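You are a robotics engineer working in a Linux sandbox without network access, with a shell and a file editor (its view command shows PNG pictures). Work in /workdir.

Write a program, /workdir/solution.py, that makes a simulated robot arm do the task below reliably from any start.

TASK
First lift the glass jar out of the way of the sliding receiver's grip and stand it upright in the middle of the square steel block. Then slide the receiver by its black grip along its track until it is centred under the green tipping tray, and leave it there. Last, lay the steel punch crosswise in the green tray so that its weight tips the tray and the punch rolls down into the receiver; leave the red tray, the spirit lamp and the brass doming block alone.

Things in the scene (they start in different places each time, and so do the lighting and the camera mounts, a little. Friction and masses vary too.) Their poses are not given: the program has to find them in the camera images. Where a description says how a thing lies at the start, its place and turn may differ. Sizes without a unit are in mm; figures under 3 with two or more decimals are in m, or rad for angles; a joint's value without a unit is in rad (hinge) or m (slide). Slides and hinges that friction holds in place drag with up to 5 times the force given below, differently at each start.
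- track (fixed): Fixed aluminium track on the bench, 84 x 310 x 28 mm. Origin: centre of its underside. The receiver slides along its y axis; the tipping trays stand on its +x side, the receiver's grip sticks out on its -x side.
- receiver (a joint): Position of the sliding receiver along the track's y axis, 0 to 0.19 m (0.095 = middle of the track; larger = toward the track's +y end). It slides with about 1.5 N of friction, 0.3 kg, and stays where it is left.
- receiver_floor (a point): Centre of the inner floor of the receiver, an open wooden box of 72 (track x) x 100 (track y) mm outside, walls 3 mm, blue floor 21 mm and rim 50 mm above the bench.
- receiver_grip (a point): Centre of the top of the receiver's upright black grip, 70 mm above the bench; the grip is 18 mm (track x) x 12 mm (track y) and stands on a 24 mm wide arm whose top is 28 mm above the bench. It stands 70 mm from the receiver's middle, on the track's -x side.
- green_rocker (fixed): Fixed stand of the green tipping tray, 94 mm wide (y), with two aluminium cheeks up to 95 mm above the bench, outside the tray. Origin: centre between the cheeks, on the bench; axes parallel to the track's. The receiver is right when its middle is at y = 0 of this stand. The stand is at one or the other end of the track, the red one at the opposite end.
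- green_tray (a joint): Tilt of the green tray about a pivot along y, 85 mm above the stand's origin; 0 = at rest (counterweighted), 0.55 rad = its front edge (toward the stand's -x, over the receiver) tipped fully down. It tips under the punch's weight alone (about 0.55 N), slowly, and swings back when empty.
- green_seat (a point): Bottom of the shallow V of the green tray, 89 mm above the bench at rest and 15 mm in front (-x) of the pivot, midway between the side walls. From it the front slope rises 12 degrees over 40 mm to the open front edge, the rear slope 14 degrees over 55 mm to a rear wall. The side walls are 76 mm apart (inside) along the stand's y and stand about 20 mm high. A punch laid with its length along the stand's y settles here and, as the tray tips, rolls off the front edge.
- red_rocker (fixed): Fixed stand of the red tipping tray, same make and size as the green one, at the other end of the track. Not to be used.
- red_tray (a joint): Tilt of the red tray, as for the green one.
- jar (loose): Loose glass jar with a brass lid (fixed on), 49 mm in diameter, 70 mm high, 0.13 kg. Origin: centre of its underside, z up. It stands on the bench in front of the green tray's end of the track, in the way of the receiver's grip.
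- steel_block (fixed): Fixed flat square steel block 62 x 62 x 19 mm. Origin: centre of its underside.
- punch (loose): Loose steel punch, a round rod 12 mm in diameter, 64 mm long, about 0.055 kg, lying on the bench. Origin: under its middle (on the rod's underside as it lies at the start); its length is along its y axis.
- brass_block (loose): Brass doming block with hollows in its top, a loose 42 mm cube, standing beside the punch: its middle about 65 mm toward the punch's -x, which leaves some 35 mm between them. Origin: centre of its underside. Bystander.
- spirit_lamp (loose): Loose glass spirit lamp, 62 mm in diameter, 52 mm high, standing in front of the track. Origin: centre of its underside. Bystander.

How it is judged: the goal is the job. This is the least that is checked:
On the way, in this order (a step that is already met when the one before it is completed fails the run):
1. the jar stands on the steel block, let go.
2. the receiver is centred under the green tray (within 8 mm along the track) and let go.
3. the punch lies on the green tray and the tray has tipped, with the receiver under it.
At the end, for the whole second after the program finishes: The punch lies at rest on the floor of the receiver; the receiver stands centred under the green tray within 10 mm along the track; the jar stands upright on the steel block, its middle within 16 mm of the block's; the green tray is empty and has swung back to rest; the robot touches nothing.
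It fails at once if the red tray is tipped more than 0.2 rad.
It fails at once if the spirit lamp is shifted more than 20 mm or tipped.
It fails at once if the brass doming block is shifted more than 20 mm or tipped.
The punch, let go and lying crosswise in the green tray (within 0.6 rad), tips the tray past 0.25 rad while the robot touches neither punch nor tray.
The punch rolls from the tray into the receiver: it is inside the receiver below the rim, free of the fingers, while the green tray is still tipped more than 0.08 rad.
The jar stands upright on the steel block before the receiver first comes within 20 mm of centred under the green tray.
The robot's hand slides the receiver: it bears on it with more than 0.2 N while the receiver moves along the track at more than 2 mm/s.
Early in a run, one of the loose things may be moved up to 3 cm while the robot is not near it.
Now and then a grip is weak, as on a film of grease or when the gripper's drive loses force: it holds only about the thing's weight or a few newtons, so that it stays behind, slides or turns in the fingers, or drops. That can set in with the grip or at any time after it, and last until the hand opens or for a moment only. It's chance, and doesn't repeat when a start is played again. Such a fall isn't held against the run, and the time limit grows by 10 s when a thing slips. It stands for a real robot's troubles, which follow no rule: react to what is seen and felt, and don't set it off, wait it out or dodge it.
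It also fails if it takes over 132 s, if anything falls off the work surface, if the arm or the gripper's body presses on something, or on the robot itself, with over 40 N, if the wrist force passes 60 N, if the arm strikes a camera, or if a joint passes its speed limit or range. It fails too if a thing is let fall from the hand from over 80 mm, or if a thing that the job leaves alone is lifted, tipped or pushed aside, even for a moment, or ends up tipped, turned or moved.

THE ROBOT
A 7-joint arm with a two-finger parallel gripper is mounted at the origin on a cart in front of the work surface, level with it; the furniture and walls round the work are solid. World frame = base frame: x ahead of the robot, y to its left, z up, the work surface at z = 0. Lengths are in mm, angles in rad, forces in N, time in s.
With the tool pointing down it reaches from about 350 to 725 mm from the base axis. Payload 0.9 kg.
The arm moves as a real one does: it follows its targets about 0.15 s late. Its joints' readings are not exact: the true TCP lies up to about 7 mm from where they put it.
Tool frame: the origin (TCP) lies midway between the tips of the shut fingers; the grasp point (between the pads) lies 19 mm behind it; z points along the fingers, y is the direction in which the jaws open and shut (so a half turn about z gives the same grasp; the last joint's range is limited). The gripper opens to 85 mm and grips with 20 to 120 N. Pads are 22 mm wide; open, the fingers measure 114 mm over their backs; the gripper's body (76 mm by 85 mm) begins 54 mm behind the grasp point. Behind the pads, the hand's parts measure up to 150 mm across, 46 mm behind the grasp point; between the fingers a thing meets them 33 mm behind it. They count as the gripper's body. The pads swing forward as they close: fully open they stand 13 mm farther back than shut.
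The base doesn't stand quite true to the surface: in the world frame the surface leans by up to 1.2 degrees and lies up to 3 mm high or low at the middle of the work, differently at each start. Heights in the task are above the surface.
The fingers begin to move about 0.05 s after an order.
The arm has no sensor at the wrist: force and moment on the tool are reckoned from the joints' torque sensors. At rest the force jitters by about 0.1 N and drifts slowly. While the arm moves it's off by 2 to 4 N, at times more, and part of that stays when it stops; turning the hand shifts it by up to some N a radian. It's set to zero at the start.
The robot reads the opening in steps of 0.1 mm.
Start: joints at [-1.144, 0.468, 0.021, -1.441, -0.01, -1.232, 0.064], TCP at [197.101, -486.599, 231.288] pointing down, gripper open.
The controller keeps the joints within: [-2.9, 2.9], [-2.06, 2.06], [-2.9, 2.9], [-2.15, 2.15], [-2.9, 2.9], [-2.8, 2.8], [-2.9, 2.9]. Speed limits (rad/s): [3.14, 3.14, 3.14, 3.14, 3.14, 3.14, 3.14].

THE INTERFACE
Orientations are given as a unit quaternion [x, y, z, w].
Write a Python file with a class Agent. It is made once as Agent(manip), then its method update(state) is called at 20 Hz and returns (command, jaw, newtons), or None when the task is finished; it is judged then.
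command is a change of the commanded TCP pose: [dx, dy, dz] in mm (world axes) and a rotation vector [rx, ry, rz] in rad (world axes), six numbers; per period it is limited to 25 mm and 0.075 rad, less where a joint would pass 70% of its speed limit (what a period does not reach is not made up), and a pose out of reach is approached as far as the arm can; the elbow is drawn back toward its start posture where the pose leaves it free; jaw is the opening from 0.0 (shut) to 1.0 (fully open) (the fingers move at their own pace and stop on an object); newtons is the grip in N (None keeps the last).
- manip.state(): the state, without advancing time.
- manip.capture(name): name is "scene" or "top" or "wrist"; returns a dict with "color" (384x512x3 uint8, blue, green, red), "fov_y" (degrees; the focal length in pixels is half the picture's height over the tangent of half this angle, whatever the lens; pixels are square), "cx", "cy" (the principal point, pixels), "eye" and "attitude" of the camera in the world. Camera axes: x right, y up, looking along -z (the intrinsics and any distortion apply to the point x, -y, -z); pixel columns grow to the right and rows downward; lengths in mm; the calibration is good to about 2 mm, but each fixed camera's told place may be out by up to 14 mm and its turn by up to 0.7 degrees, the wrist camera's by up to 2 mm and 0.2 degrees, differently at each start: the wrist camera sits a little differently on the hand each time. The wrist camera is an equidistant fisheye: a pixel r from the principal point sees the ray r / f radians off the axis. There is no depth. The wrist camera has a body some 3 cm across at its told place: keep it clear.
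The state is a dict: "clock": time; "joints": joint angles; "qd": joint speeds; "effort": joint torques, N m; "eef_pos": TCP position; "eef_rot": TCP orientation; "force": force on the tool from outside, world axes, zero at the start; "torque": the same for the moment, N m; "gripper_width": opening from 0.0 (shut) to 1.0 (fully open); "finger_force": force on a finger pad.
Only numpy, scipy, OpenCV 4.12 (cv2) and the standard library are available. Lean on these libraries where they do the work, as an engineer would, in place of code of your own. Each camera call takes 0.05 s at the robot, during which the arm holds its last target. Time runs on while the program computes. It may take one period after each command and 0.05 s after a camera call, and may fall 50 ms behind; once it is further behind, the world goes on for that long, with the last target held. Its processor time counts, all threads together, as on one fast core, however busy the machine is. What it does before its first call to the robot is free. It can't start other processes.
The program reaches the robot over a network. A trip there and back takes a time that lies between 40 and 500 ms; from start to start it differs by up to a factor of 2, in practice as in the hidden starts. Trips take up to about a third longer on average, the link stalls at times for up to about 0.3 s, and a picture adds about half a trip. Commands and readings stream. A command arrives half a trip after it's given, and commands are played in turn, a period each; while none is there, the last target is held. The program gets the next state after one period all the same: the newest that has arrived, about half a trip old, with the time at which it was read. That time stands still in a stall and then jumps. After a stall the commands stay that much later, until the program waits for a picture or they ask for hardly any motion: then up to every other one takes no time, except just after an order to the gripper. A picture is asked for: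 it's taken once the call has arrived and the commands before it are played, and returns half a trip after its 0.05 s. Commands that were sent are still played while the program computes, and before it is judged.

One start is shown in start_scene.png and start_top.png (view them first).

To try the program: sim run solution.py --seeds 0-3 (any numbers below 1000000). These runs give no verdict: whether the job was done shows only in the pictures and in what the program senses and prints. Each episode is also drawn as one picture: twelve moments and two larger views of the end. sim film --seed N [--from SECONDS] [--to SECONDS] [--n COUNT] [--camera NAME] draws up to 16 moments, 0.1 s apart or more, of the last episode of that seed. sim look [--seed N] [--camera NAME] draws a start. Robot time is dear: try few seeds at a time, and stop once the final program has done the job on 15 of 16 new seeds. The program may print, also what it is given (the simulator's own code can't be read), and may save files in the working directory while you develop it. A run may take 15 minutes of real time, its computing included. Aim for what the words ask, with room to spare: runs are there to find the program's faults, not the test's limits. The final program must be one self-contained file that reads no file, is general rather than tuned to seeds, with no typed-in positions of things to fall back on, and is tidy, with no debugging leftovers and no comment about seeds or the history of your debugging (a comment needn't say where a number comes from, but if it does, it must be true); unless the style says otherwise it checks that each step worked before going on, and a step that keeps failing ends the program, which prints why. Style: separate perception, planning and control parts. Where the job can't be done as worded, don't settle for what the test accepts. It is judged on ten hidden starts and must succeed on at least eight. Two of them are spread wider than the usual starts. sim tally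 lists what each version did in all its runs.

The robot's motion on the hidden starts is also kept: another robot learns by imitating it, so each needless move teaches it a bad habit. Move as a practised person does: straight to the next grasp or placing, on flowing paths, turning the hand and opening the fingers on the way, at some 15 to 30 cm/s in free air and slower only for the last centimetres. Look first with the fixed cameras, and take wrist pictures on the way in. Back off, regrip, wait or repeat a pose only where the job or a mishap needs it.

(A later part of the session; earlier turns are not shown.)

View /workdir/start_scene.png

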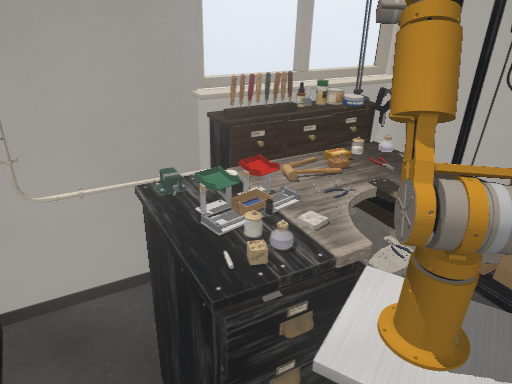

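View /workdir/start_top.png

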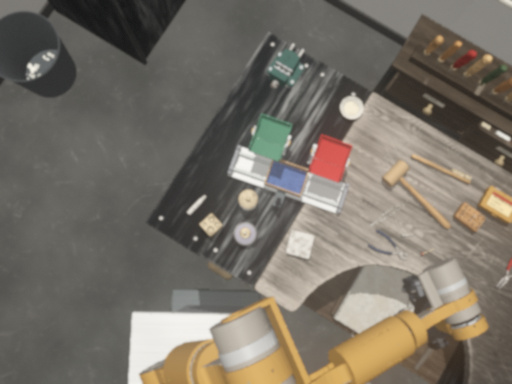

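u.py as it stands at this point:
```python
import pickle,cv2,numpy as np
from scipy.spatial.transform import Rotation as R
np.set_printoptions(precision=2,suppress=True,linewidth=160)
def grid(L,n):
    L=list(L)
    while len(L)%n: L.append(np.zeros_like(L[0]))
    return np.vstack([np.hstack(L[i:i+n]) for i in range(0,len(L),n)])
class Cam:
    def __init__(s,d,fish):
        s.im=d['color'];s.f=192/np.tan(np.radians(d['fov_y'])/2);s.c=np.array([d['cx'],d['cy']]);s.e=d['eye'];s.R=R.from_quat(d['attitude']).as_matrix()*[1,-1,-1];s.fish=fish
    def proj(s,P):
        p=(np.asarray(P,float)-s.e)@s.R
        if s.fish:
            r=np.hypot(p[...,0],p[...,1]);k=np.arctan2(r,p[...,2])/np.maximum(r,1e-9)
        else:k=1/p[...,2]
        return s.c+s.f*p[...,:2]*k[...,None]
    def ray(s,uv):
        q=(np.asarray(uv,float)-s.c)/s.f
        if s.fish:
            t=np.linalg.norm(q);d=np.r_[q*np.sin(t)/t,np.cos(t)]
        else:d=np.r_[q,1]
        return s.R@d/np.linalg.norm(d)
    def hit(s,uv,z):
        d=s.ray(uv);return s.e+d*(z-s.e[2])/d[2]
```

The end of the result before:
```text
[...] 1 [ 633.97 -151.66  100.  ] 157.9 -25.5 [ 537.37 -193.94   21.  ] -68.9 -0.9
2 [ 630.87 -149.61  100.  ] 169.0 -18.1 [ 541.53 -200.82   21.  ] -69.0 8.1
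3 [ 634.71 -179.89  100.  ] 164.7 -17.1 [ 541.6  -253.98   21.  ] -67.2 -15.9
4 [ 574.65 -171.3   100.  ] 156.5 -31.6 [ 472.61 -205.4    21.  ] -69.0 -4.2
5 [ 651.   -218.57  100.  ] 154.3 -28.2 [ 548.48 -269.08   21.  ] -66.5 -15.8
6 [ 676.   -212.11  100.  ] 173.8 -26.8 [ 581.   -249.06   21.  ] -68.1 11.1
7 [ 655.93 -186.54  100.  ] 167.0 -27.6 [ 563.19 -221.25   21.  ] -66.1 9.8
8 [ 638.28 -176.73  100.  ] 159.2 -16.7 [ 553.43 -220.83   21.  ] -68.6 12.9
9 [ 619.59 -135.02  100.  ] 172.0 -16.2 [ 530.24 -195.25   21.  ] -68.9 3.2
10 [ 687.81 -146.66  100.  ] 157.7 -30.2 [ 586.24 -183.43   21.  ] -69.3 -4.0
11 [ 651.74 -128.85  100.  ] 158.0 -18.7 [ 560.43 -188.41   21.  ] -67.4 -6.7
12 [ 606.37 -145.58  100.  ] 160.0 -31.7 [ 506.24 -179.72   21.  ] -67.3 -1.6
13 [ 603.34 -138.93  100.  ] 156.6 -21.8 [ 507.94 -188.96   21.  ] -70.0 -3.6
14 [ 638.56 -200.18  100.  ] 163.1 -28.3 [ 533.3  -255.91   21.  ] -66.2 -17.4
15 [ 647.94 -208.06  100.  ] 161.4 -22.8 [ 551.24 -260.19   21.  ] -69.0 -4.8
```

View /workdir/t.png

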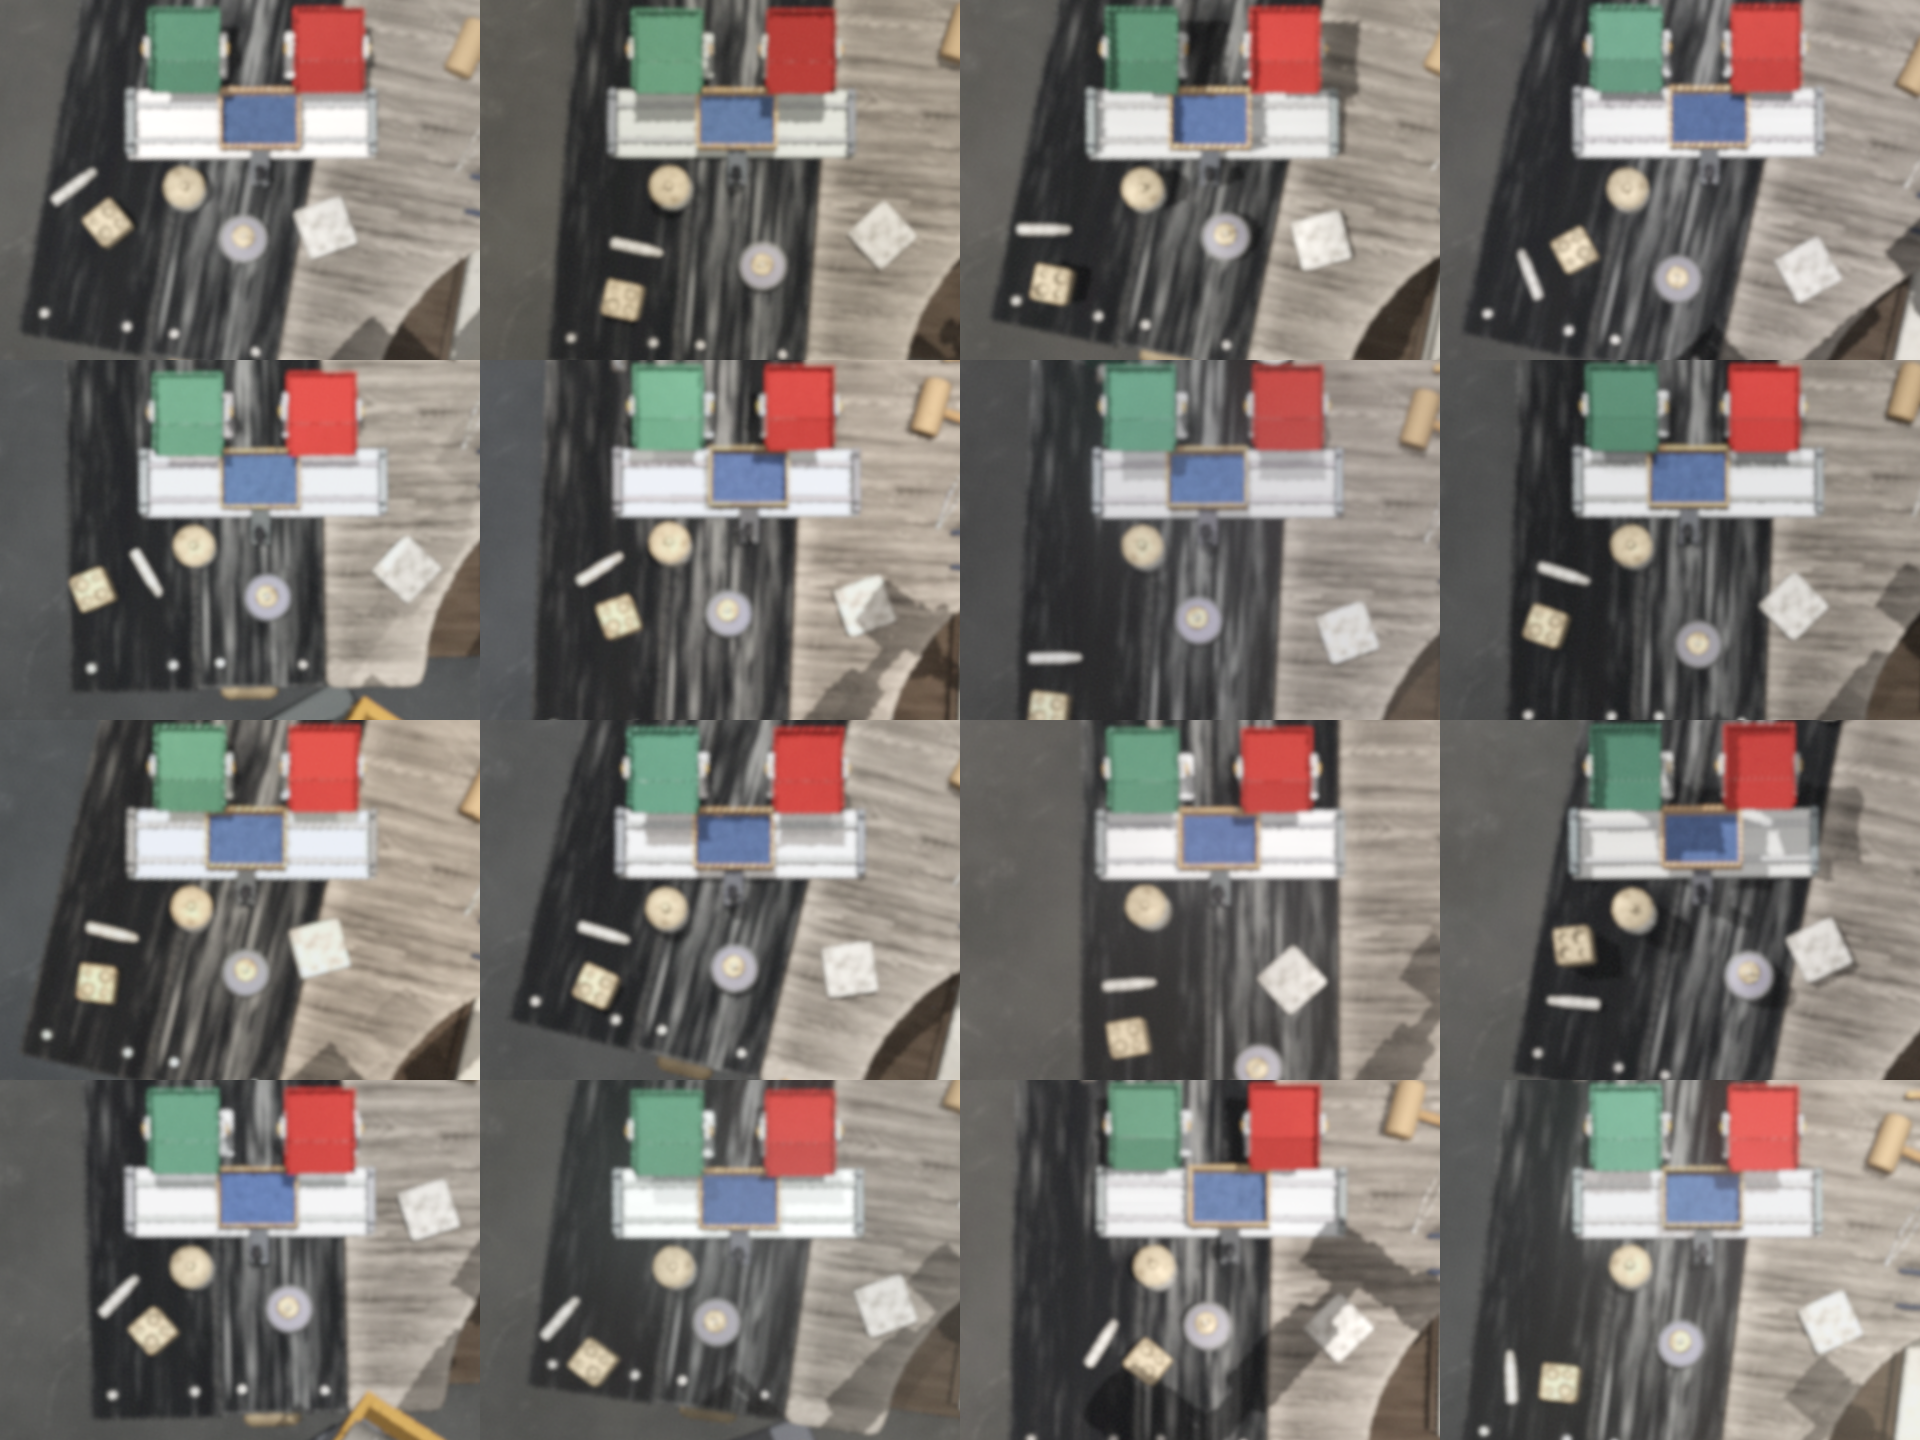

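```bash
cd /workdir; (sed -n '1,$p' u.py; cat <<'E'
def down(yaw): return R.from_euler('z',yaw)*R.from_euler('x',np.pi)
class Agent:
    def __init__(s,m): s.m=m; s.g=s.run(); s.log=[]; s.pics=[]; s.jaw=1.
    def update(s,st):
        s.st=st
        return next(s.g,None)
    def send(s,p,r):
        c=np.r_[p-s.p,(r*s.r.inv()).as_rotvec()]; s.p,s.r=p,r; s.log.append((s.st,p,r.as_quat(),s.jaw)); return c,s.jaw,40
    def move(s,p,r):
        p0,r0=s.p,s.r;rv=(r*r0.inv()).as_rotvec();n=int(max(np.linalg.norm(p-p0)/170,np.linalg.norm(rv)/.7,.6)*20)
        for i in range(1,n+1):
            t=i/n;u=t**3*(10-15*t+6*t*t);yield s.send(p0+(p-p0)*u,R.from_rotvec(rv*u)*r0)
    def run(s):
        s.p=s.st['eef_pos'].copy();s.r=R.from_quat(s.st['eef_rot'])
        top=s.m.capture('top');c=Cam(top,0)
        H,S,V=cv2.split(cv2.cvtColor(c.im,cv2.COLOR_BGR2HSV));o=[]
        for m,z in (((H>60)&(H<80)&(S>60)&(V>70),100),(((H<5)|(H>174))&(S>130)&(V>70),100)):
            n,l,st,ce=cv2.connectedComponentsWithStats(m.astype(np.uint8));k=1+st[1:,4].argmax();o.append(c.hit(ce[k],z))
        g,r=o;y=(g-r)/np.linalg.norm(g-r);x=np.array([y[1],-y[0],0]);m=(g+r)/2*[1,1,0]-72*x;a=np.arctan2(x[1],x[0])
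        for X,Y,Z,A,J in [(-150,-110,130,0,1),(-130,0,150,0,1),(-85,70,110,0,.85),(-70,0,105,0,.45),(-70,80,105,0,.45),(-120,190,95,1.0,.35),(-150,190,95,1.57,0),(55,80,150,1.57,.14),(55,80,125,1.57,.3),(20,80,170,1.57,.3),(55,80,170,0,.3),(55,80,150,-1.57,.14)]:
            s.jaw=J
            yield from s.move(m+X*x+Y*y+[0,0,Z],down(a+A))
            w=s.m.capture('wrist');sc=s.m.capture('scene')
            yield s.send(s.p,s.r)
            s.pics.append((w,sc,s.st,s.p,s.r.as_quat()))
            print(s.st['clock'],s.st['eef_pos']-s.p,s.r.inv().apply(w['eye']-s.p),s.st['force'],s.st['joints'],s.st['gripper_width'])
        pickle.dump((top,s.pics,s.log),open('/workdir/d/ex_%d.pkl'%int(top['eye'][0]*1000),'wb'))
E
) > ex.py; time sim run ex.py --seeds 0,14; ls d; python3 - <<'E'
from u import *
import glob
for i,f in enumerate(sorted(glob.glob('d/ex_*'))):
    top,P,log=pickle.load(open(f,'rb'))
    cv2.imwrite(f'w{i}.png',grid([p[0]['color'] for p in P],4));cv2.imwrite(f's{i}.png',grid([p[1]['color'] for p in P],4))
E
```

View /workdir/w0.png

View /workdir/w1.png

View /workdir/s0.png

```text
seed 0: ran (28.92 s)
  peaks (forces smoothed over 0.04 s; joint_speed as a share of its limit): {'wrist_N': 1.21, 'joint_speed': 0.37}
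  printed:
    3.0417 [ 0.07 -0.38  0.59] [  67.46  -15.97 -145.64] [-4.36 -1.21 -1.2 ] [-0.73  0.42  0.15 -1.85 -0.08 -0.87 -0.19] 1.000526932084309
    4.8583 [-0.01 -0.37  0.48] [  64.79   -7.27 -137.77] [-4.97 -1.15 -2.11] [-0.47  0.39  0.14 -1.83 -0.06 -0.92  0.05] 1.000526932084309
    6.6583 [ 0.04 -0.32  0.59] [  61.33   -9.42 -149.85] [-4.59 -0.34 -0.48] [-0.31  0.53  0.12 -1.74 -0.08 -0.88  0.2 ] 0.8497072599531617
    8.3583 [ 0.13 -0.22  0.57] [  66.56  -27.69 -144.15] [-3.09  1.2  -0.53] [-0.43  0.57  0.09 -1.68 -0.06 -0.89  0.04] 0.44976580796252924
    10.0417 [-0.01 -0.51  0.56] [  67.73   -8.6  -143.46] [-4.97 -2.7  -0.84] [-0.26  0.57  0.07 -1.68 -0.05 -0.89  0.19] 0.44976580796252924
    12.55 [ 0.08 -0.33  0.56] [  66.85  -14.55 -142.15] [-5.05 -5.28 -1.67] [-0.13  0.52  0.23 -1.82 -0.15 -0.82 -0.48] 0.35011709601873536
    14.4917 [ 0.09 -0.33  0.56] [  68.39  -14.35 -143.57] [-5.02 -6.72 -0.1 ] [-0.15  0.47  0.27 -1.92 -0.17 -0.78 -1.  ] 0.0
    17.0 [0.15 0.1  0.57] [  69.33  -22.37 -142.54] [-6.26 -6.63 -0.91] [-0.36  0.75  0.24 -1.18 -0.17 -1.23 -1.34] 0.14004683840749413
    18.6917 [ 0.1  -0.35  0.72] [  66.97  -18.53 -146.46] [-4.37 -7.55  1.19] [-0.34  0.78  0.2  -1.2  -0.15 -1.17 -1.36] 0.3002927400468384
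    20.3667 [ 0.08 -0.31  0.47] [  67.4   -14.63 -139.23] [-4.77 -7.3  -0.21] [-0.32  0.66  0.17 -1.28 -0.11 -1.2  -1.37] 0.3002927400468384
    23.775 [ 0.12 -0.3   0.65] [  66.64  -20.22 -144.78] [-5.21 -0.61 -0.05] [-0.2   0.79 -0.09 -1.06  0.07 -1.29  0.07] 0.3002927400468384
    27.325 [ 0.07 -0.3   0.54] [  67.48  -19.81 -144.57] [ 1.96 -2.58 -1.02] [-0.14  0.83 -0.2  -1.07  0.16 -1.26  1.59] 0.14004683840749413
seed 14: ran (31.33 s)
  peaks (forces smoothed over 0.04 s; joint_speed as a share of its limit): {'wrist_N': 1.17, 'joint_speed': 0.37}
  printed:
    3.4667 [ 0.05 -0.34  0.6 ] [  67.86  -16.67 -145.77] [-0.37 -0.58 -0.27] [-0.67  0.4   0.12 -1.89 -0.06 -0.85 -0.02] 1.000526932084309
    5.4 [-0.02 -0.47  0.6 ] [  64.98   -5.12 -140.05] [-0.23 -0.19 -1.43] [-0.42  0.4   0.12 -1.81 -0.06 -0.93  0.22] 1.000526932084309
    7.2833 [ 0.15 -0.15  0.63] [  61.67   -8.22 -148.15] [-1.11  0.15 -0.69] [-0.29  0.56  0.11 -1.68 -0.08 -0.9   0.35] 0.8497072599531617
    9.175 [ 0.12 -0.3   0.62] [  65.86  -28.77 -144.19] [-0.12  2.38  0.1 ] [-0.41  0.58  0.08 -1.67 -0.06 -0.9   0.19] 0.44976580796252924
    11.0333 [ 0.06 -0.48  0.63] [  68.51   -7.71 -143.76] [-0.44 -0.72 -0.85] [-0.25  0.6   0.07 -1.62 -0.05 -0.92  0.34] 0.44976580796252924
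    13.7667 [ 0.11 -0.36  0.61] [  66.99  -14.37 -142.41] [-0.37  1.47 -0.78] [-0.13  0.58  0.24 -1.7  -0.17 -0.88 -0.33] 0.35011709601873536
    15.925 [ 0.17 -0.4   0.73] [  67.94  -15.67 -143.64] [ 1.17 -0.53  0.06] [-0.15  0.53  0.29 -1.8  -0.19 -0.84 -0.84] 0.0
    18.675 [ 0.11 -0.19  0.61] [  69.63  -22.36 -142.98] [ 0.07  0.86 -1.36] [-0.38  0.79  0.26 -1.11 -0.19 -1.26 -1.22] 0.14004683840749413
    20.725 [ 0.06 -0.38  0.47] [  66.91  -18.42 -146.75] [-0.18  0.86  0.11] [-0.36  0.81  0.22 -1.14 -0.17 -1.21 -1.23] 0.3002927400468384
    22.6 [ 0.1  -0.35  0.6 ] [  67.47  -14.22 -138.55] [ 1.43  0.34 -1.05] [-0.34  0.7   0.18 -1.22 -0.12 -1.23 -1.24] 0.3002927400468384
    26.0917 [ 0.17 -0.36  0.68] [  66.6   -20.23 -144.86] [-1.71  1.37 -1.2 ] [-0.23  0.82 -0.07 -1.    0.05 -1.32  0.21] 0.3002927400468384
    29.6 [ 0.09 -0.35  0.6 ] [  67.46  -19.9  -143.88] [ 0.57 -0.16 -0.36] [-0.18  0.86 -0.18 -1.    0.14 -1.29  1.73] 0.14004683840749413
seed 0 drawn, picture: /workdir/pics/film_18_0.png
seed 14 drawn, picture: /workdir/pics/film_18_14.png
2 run
ex_263263.pkl
ex_307269.pkl
s0.pkl
s1.pkl
s10.pkl
s11.pkl
s12.pkl
s13.pkl
s14.pkl
s15.pkl
s2.pkl
s3.pkl
s4.pkl
s5.pkl
s6.pkl
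s7.pkl
s8.pkl
s9.pkl

real	0m55.458s
user	0m0.047s
sys	0m0.012s
```

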